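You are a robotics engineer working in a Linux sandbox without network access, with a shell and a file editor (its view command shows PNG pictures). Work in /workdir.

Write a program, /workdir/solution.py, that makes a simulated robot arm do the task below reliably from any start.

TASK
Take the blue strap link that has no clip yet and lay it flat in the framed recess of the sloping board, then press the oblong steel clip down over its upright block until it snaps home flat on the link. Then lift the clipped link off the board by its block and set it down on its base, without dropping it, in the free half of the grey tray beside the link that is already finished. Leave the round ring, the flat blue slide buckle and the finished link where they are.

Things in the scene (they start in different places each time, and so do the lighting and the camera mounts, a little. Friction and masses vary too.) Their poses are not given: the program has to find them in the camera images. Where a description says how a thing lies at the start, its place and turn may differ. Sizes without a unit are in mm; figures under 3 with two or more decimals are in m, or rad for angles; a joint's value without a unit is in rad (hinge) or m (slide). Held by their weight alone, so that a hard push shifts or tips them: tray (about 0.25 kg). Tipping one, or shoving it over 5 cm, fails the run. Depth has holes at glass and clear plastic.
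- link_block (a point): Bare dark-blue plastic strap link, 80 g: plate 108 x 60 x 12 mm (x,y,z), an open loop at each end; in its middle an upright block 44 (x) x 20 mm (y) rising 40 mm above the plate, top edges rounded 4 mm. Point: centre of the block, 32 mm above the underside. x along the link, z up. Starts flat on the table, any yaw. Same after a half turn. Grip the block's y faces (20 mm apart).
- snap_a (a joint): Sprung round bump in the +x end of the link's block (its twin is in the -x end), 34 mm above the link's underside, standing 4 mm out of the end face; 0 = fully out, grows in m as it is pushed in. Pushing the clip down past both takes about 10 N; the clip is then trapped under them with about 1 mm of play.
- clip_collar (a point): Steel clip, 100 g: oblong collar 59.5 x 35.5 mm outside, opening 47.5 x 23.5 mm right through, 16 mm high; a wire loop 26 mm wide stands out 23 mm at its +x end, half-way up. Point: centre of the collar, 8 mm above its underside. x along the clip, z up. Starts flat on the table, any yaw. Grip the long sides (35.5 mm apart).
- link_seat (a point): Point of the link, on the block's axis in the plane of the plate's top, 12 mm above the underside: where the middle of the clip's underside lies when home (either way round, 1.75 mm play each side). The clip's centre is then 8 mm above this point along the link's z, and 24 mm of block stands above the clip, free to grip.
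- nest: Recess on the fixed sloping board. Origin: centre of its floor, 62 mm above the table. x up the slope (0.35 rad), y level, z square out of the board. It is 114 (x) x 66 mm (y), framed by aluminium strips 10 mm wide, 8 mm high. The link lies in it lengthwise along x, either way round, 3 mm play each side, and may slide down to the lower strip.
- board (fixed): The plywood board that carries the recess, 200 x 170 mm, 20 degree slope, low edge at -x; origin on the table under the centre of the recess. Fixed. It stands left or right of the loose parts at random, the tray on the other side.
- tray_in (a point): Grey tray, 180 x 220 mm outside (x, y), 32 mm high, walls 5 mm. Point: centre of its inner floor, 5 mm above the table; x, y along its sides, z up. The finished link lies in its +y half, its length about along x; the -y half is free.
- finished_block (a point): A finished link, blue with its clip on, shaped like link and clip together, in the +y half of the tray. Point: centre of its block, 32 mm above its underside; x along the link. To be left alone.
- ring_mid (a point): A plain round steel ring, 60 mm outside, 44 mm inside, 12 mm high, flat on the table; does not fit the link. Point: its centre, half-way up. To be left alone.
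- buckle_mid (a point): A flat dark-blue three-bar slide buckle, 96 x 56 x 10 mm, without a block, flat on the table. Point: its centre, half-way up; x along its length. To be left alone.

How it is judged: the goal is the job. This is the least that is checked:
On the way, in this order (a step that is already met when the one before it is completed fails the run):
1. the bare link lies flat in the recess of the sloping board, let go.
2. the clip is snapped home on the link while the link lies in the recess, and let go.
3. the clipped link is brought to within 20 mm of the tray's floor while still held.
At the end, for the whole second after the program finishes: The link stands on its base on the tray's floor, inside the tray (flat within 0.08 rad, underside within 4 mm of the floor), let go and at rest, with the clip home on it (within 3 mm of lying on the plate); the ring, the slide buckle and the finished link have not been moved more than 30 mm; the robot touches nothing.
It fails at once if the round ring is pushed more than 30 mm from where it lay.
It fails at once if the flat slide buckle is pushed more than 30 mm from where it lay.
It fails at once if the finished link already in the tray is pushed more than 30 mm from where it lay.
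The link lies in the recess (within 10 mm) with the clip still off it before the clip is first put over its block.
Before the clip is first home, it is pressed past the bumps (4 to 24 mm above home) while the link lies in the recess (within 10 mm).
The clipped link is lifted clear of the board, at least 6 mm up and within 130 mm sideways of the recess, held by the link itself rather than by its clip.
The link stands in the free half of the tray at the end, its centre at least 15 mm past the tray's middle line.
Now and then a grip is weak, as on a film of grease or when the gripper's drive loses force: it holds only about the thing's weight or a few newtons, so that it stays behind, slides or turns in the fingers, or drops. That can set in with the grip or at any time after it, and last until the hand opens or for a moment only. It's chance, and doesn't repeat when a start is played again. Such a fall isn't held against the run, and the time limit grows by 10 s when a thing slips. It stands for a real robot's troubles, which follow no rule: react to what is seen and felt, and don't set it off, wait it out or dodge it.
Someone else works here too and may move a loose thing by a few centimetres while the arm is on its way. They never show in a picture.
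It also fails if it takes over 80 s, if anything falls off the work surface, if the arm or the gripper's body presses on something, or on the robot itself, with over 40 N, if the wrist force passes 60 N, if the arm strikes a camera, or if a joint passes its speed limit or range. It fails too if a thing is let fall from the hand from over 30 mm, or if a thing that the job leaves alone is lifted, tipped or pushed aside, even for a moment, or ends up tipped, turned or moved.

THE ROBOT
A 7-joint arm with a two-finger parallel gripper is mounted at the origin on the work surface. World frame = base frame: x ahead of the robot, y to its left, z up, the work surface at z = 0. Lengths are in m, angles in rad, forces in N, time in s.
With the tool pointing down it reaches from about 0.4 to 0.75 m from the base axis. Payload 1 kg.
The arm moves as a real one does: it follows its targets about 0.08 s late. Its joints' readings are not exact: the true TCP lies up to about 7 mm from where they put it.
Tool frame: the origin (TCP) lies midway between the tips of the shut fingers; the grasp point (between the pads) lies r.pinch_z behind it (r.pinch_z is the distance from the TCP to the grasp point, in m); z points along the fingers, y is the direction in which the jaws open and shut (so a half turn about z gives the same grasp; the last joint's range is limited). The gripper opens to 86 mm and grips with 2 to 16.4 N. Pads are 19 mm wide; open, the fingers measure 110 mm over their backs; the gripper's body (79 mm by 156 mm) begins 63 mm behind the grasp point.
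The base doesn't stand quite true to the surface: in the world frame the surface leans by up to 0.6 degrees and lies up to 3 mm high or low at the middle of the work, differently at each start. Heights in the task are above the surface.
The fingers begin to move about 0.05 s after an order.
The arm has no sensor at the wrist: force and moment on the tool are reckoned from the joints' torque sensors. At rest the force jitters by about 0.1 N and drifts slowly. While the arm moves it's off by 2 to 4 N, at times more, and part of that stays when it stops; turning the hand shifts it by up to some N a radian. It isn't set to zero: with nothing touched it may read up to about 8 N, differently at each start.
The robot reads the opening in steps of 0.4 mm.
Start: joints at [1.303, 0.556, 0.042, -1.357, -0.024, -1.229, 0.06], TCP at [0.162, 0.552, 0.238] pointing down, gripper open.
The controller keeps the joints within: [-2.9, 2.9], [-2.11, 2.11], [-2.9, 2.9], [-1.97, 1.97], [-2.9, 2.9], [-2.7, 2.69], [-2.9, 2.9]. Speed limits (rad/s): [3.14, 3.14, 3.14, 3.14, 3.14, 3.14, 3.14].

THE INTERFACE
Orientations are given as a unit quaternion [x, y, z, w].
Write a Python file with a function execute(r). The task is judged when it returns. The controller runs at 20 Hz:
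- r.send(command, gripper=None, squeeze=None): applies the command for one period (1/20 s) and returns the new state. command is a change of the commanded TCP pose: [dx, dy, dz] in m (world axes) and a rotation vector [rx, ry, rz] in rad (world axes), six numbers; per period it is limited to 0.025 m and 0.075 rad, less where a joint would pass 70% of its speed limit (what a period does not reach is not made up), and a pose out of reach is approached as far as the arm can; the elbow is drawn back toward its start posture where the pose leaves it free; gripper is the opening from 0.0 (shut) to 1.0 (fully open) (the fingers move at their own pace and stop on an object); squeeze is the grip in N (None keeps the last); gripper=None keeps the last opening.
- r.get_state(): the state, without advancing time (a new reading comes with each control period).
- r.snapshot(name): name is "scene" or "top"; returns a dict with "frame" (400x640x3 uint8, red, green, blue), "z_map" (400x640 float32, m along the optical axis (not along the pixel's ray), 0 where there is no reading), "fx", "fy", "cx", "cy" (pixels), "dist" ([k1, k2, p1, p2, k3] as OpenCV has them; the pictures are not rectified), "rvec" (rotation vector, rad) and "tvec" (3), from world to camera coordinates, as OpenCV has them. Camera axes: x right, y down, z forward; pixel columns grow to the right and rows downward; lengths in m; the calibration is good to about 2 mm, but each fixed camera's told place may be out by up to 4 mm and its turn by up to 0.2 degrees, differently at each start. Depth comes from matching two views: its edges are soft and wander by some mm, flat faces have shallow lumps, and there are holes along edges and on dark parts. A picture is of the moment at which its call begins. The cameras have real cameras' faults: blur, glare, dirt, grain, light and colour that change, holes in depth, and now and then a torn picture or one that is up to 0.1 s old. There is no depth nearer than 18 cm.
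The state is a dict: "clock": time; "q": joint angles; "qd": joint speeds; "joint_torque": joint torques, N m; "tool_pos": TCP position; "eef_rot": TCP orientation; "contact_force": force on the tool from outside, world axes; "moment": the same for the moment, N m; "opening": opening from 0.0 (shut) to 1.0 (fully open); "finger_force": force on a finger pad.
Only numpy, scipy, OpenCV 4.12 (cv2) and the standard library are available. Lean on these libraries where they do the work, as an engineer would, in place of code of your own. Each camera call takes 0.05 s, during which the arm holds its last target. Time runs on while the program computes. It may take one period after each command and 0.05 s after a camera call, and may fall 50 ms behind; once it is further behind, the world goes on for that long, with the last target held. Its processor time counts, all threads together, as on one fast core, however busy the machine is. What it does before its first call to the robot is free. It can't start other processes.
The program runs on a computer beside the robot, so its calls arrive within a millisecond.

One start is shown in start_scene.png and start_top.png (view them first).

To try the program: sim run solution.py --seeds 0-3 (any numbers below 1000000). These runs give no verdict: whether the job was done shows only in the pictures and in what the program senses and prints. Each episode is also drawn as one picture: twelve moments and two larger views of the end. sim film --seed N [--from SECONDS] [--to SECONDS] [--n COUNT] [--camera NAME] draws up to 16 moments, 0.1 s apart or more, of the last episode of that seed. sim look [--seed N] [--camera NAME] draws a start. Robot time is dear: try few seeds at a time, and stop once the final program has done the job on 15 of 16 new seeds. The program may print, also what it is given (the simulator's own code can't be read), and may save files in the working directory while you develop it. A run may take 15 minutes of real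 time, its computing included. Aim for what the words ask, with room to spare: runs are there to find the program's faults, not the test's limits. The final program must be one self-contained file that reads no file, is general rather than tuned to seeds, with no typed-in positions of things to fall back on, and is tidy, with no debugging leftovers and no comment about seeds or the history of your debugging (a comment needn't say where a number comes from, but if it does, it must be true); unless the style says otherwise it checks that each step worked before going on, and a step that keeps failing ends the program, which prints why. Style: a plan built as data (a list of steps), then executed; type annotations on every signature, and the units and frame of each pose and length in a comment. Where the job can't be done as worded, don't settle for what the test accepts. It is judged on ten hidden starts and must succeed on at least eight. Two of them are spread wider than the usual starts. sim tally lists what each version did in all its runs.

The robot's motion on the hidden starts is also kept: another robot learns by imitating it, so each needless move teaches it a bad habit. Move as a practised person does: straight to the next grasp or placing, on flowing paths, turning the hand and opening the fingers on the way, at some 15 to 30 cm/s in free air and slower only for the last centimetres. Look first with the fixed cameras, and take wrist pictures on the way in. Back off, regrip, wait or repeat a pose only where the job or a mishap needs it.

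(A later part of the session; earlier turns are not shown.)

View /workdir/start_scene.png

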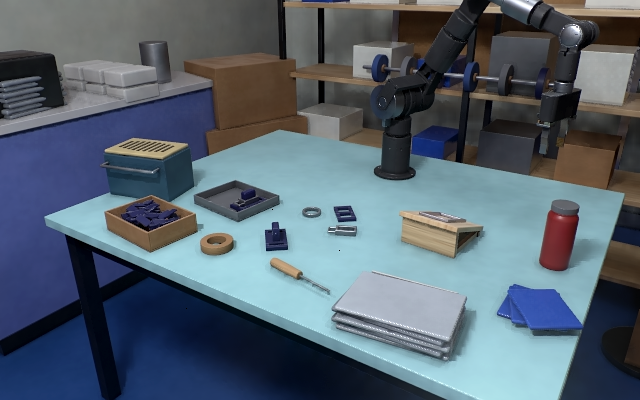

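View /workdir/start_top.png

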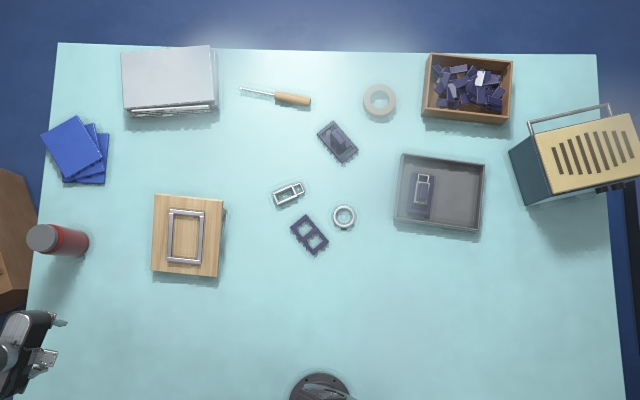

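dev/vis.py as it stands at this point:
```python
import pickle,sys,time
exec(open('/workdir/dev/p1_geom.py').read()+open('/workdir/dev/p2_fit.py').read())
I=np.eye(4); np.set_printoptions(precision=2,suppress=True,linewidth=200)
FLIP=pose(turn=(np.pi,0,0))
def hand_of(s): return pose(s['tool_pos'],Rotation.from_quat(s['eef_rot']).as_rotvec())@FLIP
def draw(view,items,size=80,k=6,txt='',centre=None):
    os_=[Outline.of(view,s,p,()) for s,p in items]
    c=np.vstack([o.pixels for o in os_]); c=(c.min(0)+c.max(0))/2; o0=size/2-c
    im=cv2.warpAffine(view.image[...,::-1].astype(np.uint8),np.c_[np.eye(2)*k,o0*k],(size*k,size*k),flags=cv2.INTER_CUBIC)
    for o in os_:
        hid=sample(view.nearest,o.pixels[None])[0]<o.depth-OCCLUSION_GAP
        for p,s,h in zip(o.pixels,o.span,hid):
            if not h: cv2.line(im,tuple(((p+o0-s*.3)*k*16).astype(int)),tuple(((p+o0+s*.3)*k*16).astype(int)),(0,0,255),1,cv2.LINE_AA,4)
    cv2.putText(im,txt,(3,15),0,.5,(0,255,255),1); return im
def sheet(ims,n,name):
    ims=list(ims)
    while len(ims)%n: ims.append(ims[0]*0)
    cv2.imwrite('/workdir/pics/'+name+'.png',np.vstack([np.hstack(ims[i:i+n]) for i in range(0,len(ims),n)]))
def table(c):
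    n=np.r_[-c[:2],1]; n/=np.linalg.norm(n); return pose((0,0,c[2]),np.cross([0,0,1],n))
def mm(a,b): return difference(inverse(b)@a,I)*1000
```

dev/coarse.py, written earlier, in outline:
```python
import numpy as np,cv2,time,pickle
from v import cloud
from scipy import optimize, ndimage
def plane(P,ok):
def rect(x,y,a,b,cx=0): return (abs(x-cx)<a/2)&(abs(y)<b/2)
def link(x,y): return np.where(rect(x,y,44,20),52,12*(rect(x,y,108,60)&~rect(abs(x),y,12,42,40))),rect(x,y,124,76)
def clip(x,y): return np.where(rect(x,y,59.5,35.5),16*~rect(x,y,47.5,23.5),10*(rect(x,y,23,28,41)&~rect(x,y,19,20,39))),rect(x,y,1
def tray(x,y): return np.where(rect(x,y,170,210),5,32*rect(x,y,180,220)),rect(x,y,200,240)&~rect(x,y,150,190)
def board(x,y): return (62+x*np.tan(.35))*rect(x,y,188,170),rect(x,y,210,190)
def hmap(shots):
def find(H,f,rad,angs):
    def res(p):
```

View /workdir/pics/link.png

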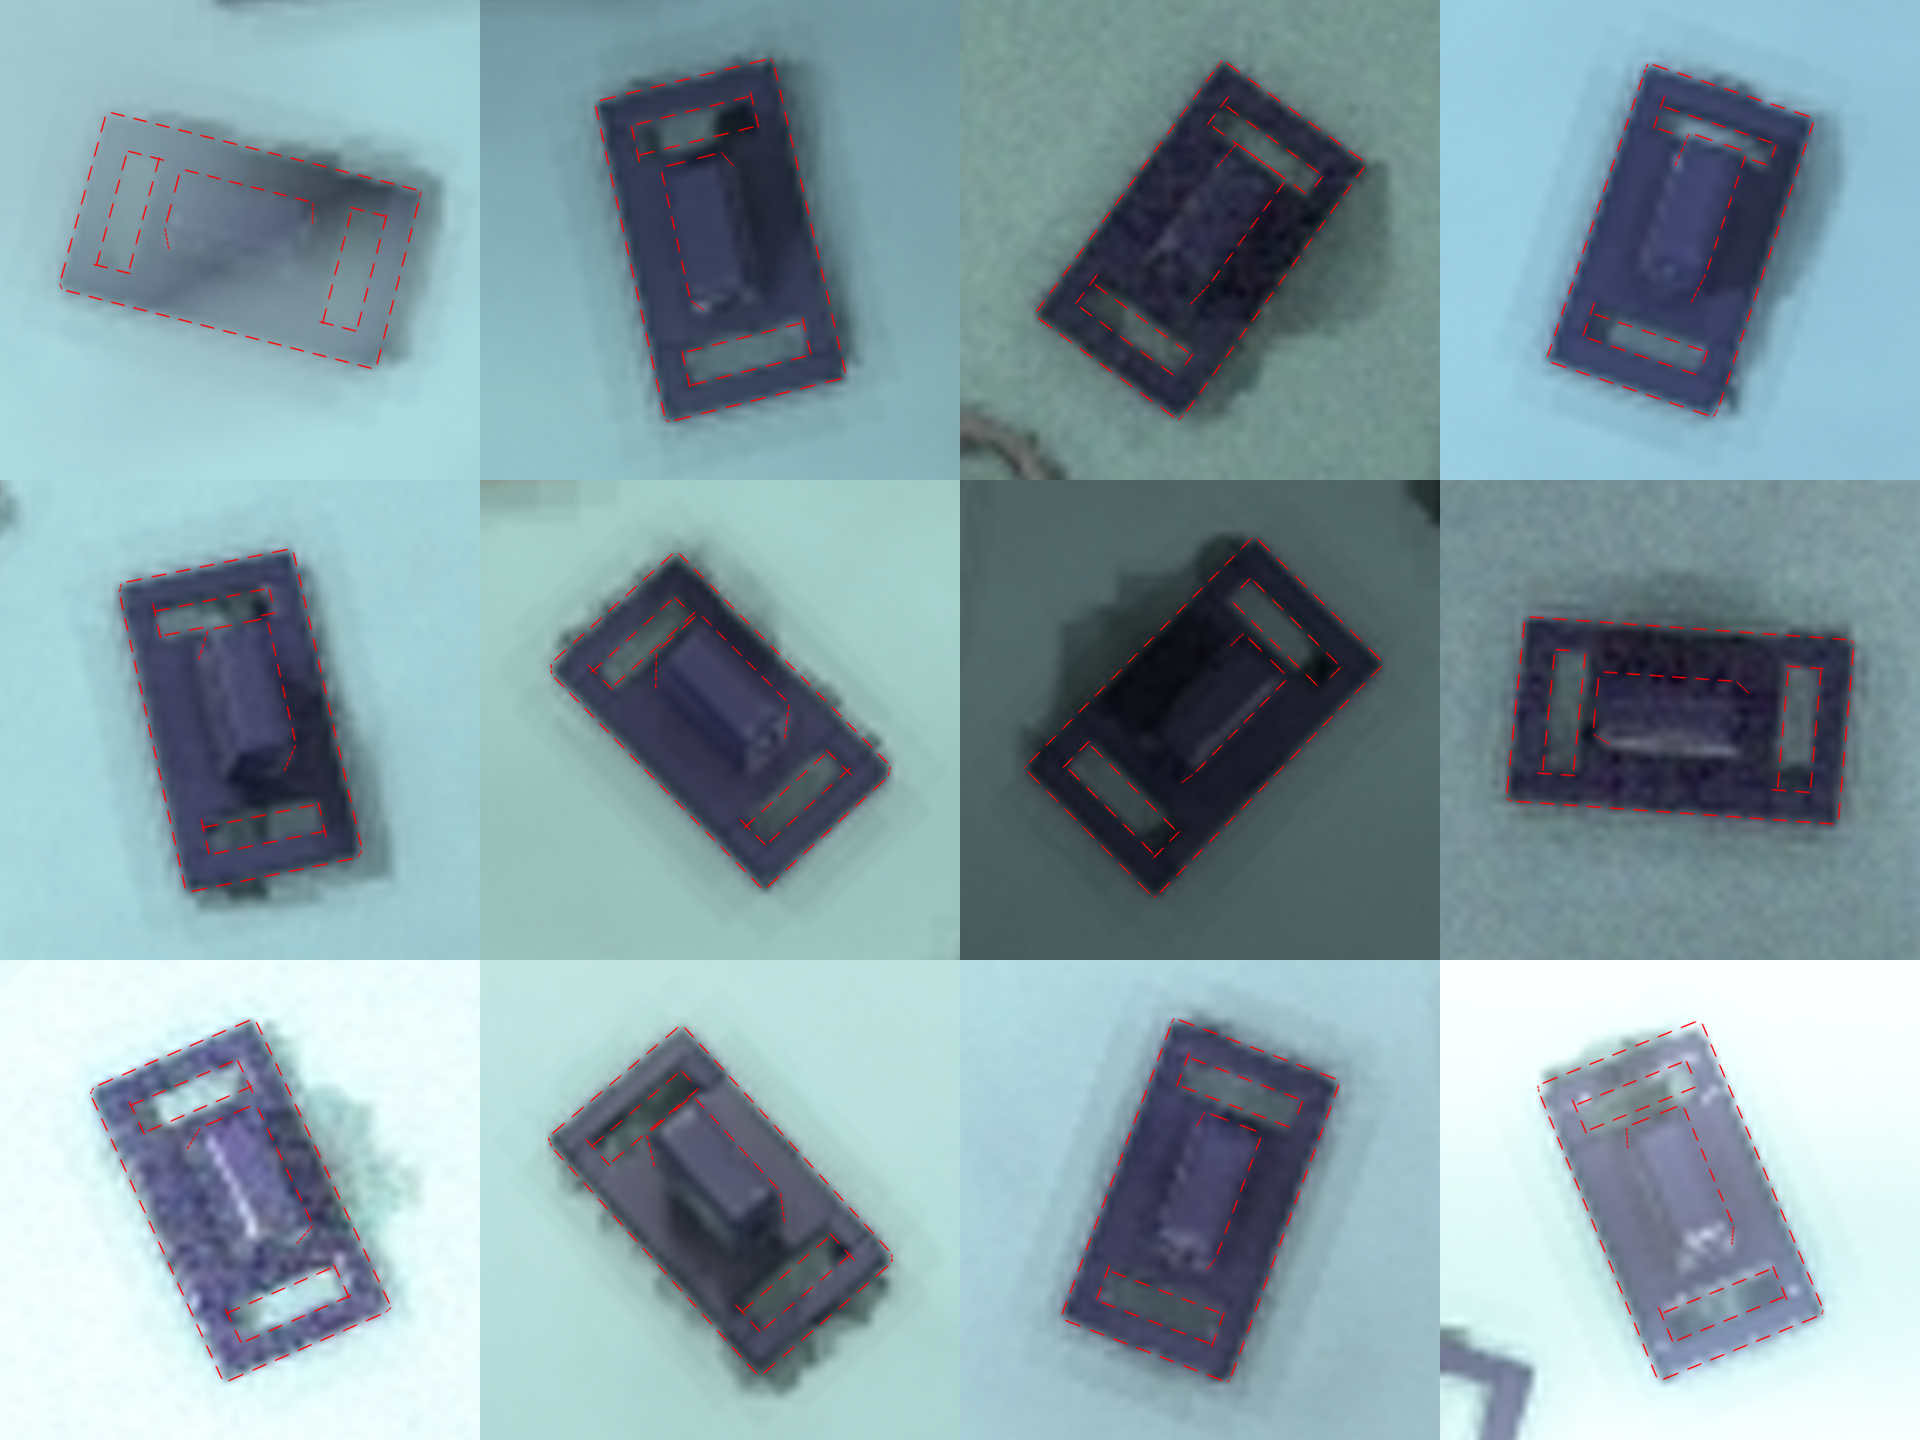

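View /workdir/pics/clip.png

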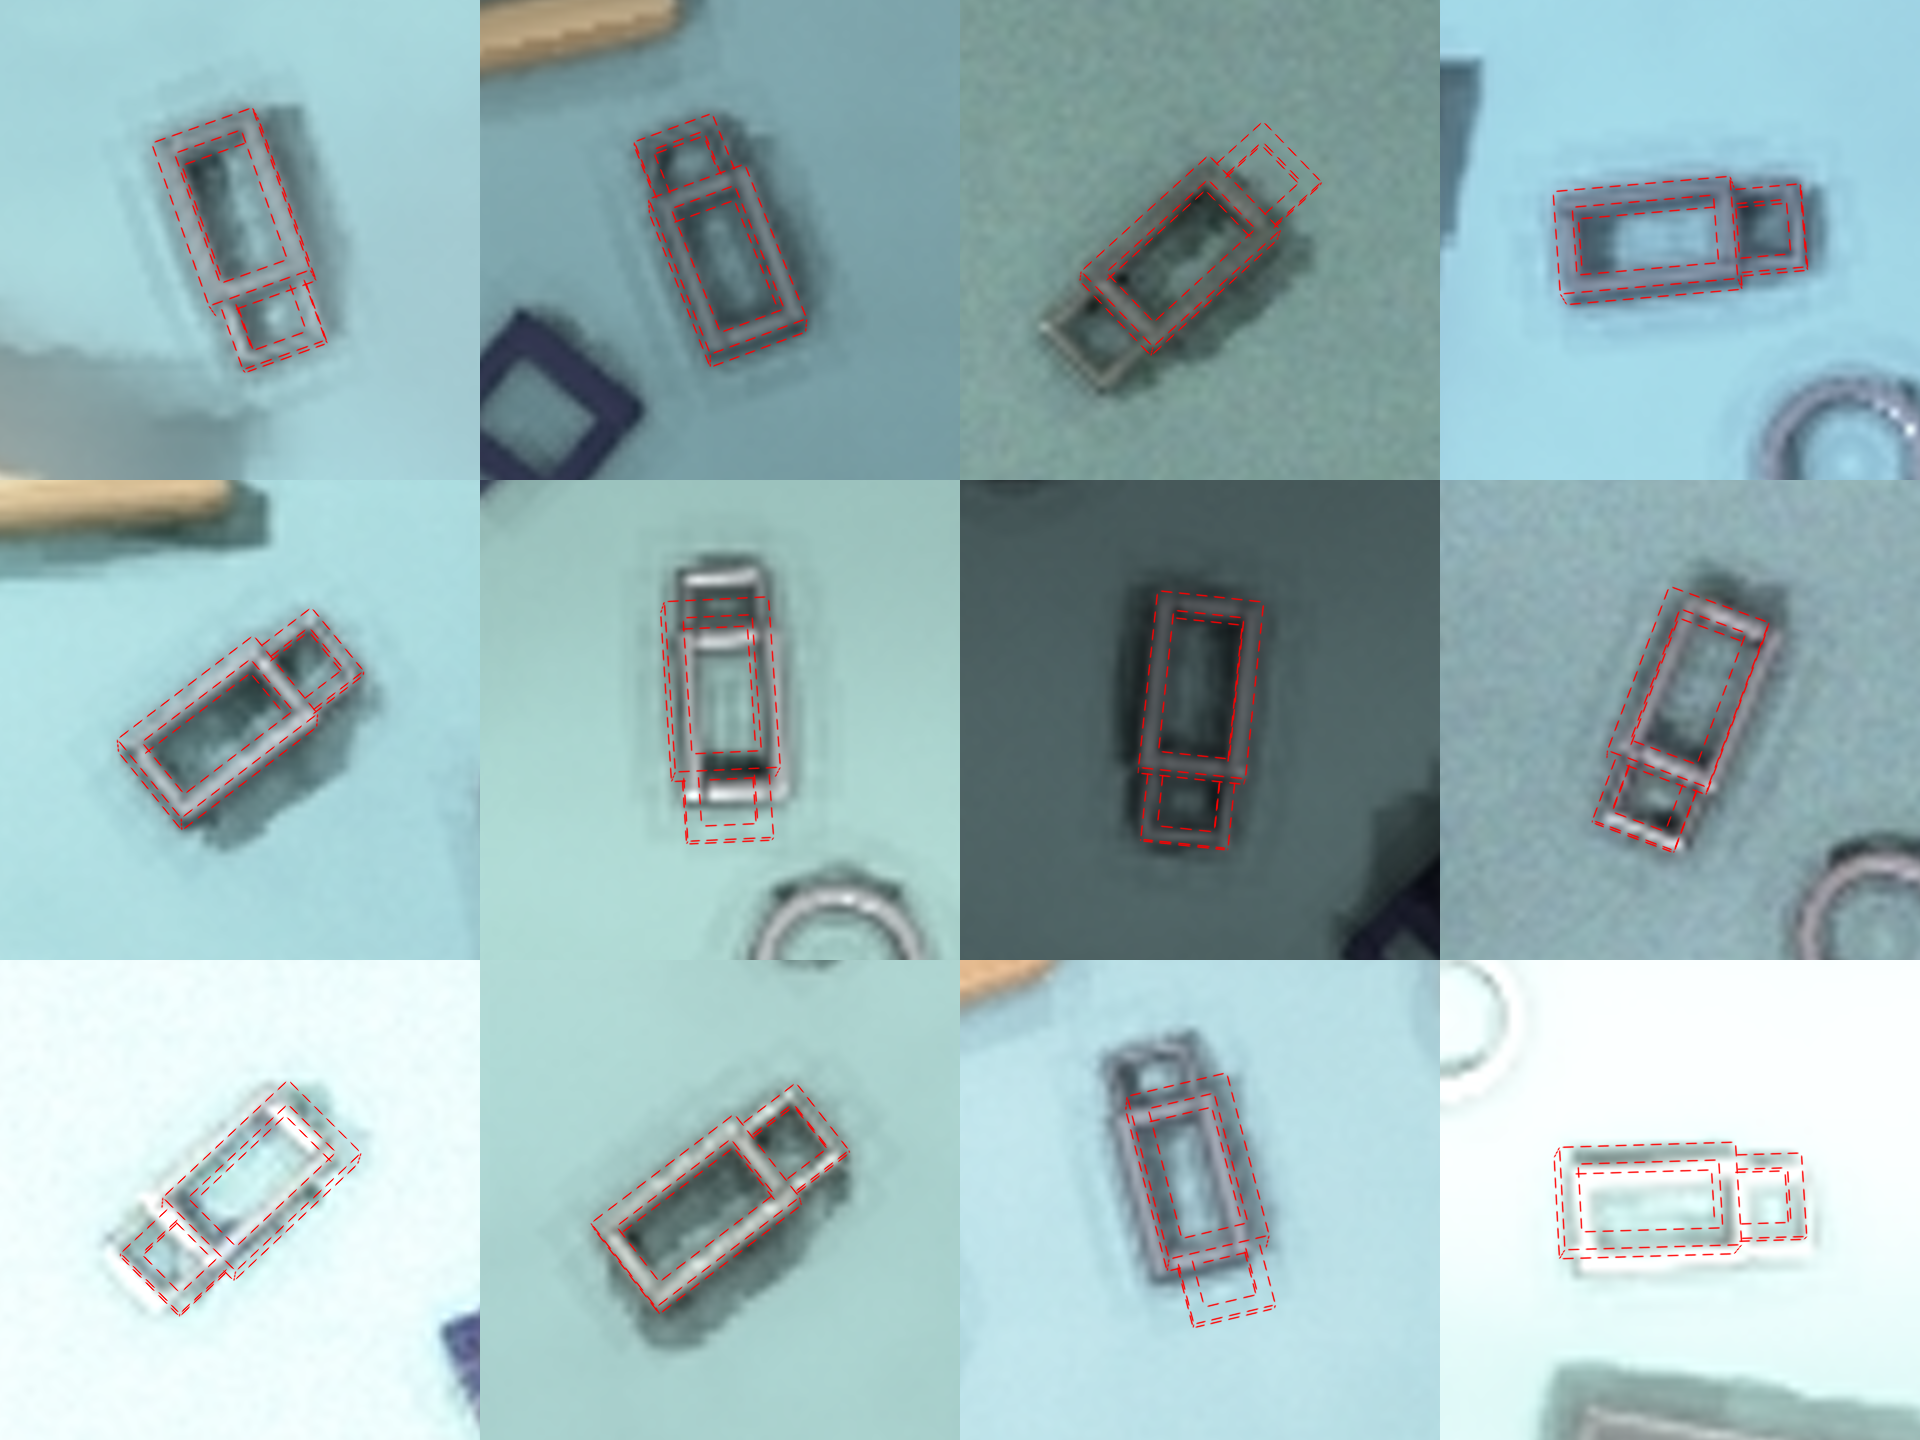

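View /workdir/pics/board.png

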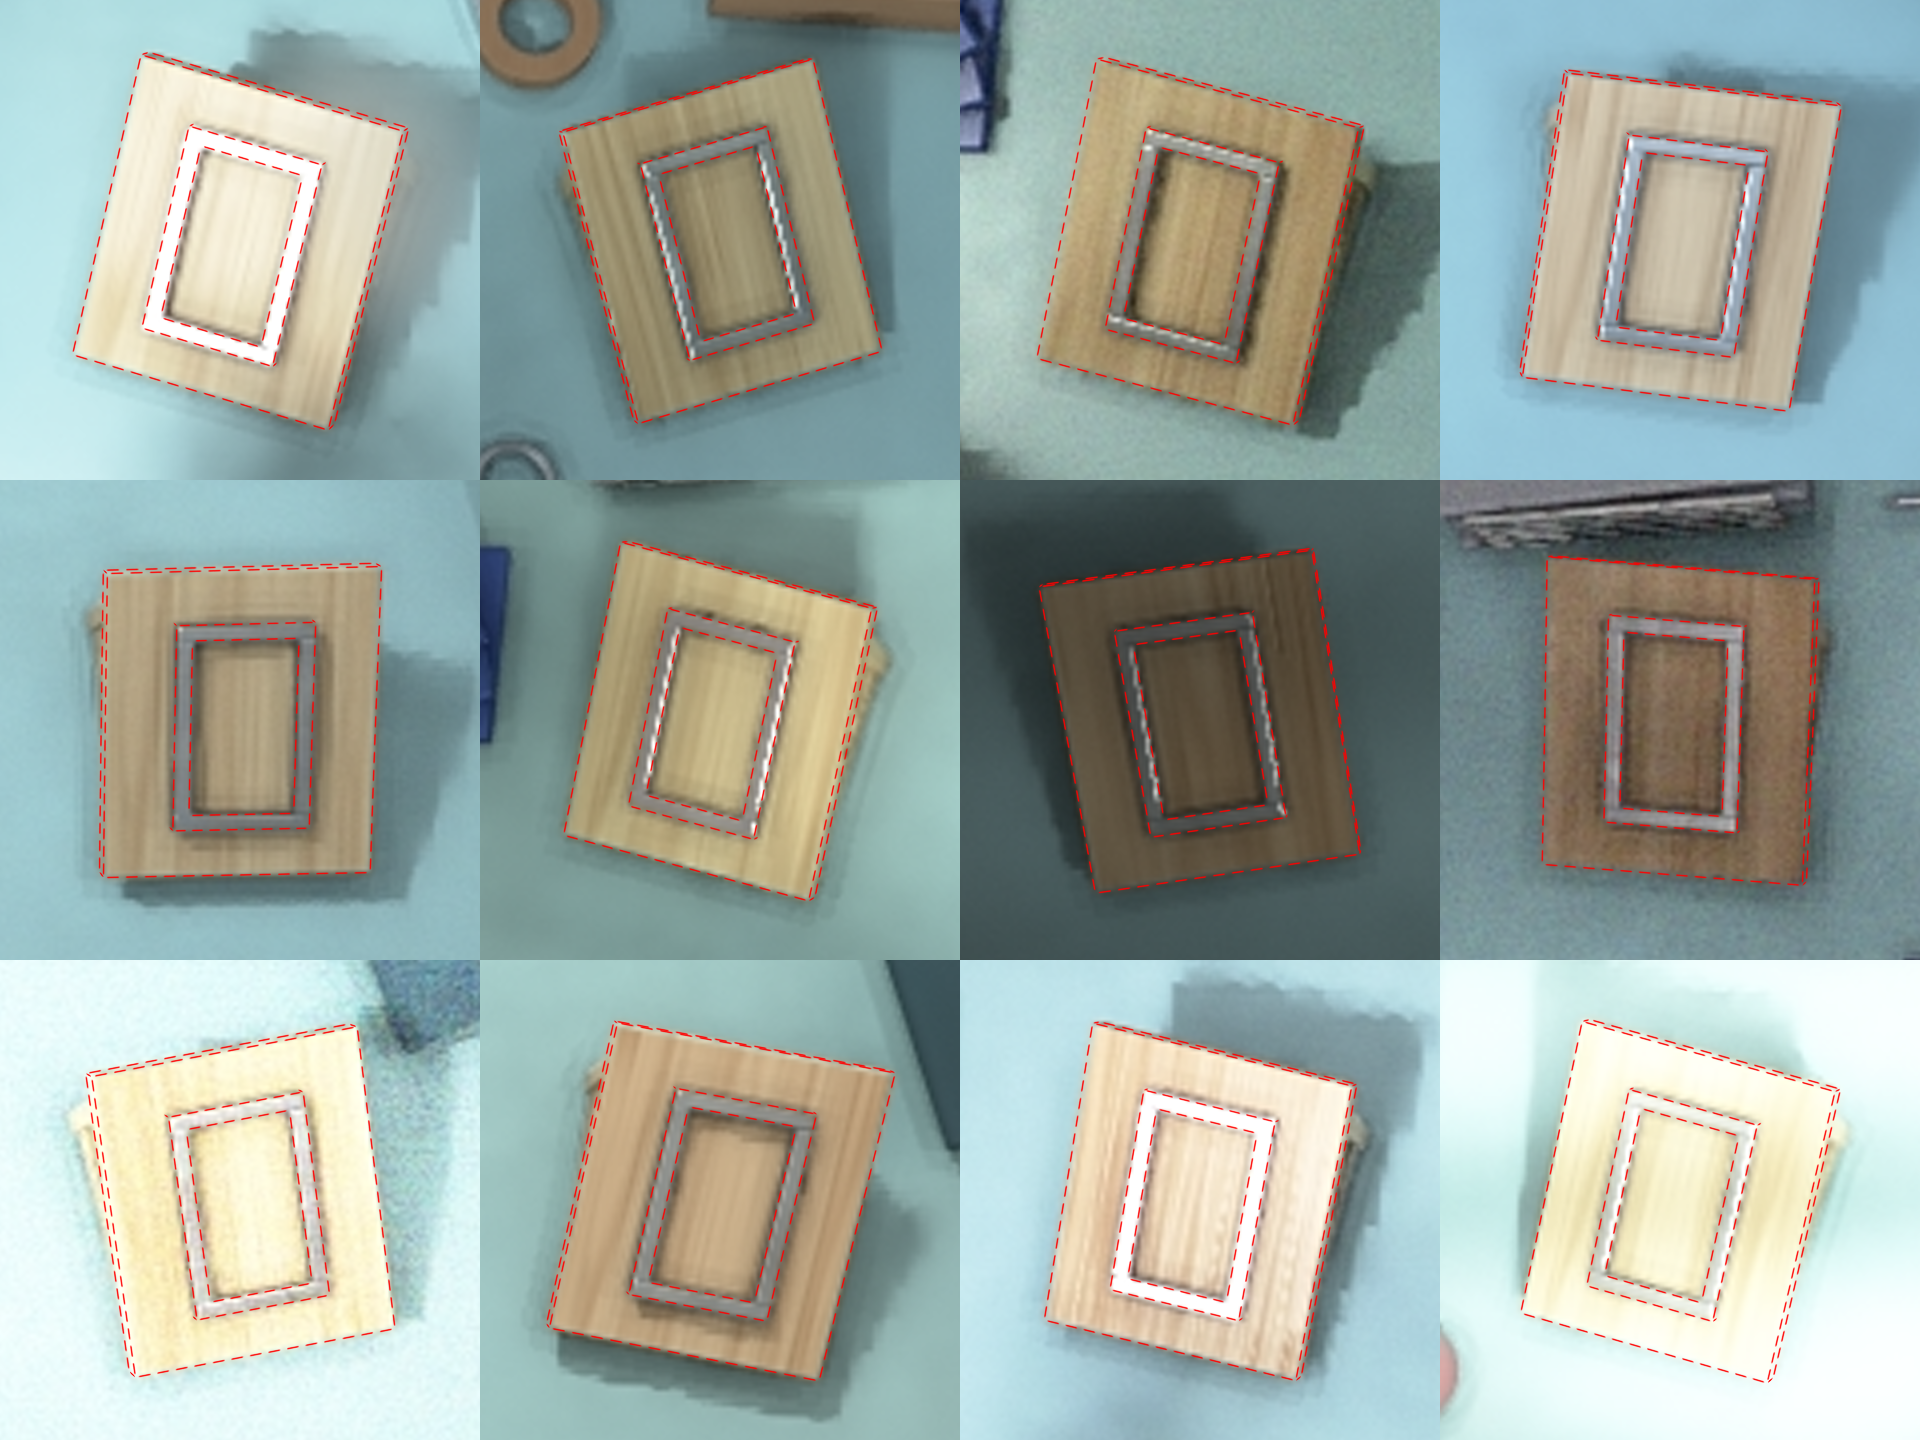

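```bash
cd /workdir; cat > dev/t2.py <<'E'
from vis import *
import coarse
ims=[]; st=[]
for i in range(12):
    d=pickle.load(open('data/c%02d.pkl'%i,'rb')); r,c=coarse.all_(d['top']); T=table(c)
    o={}
    for k in r:
        v=r[k][0]; o[k]=T@pose((v[0],v[1],0),(0,0,v[2]))
    o['board']=o['board']@pose((0,0,.062),(0,-.35,0)); o['T']=T; st.append(o)
    for cam in('scene','top'):
        V=View(d[cam][0],I); u=V.project(o['clip'][:3,3][None])[0][0].astype(int)
        p=V.image[u[1]-20:u[1]+20,u[0]-20:u[0]+20]; m=np.median(p.reshape(-1,3),0); q=p/m
        ch=np.clip(128+600*(q[...,0]-.5*q[...,1]-.5*q[...,2]),0,255)
        for a in (p[...,::-1],np.dstack([ch]*3)): ims.append(cv2.resize(a.astype(np.uint8),None,fx=6,fy=6,interpolation=cv2.INTER_CUBIC))
pickle.dump(st,open('data/coarse.pk','wb'))
sheet(ims,8,'clip')
E
python3 dev/t2.py
```

View /workdir/pics/clip.png

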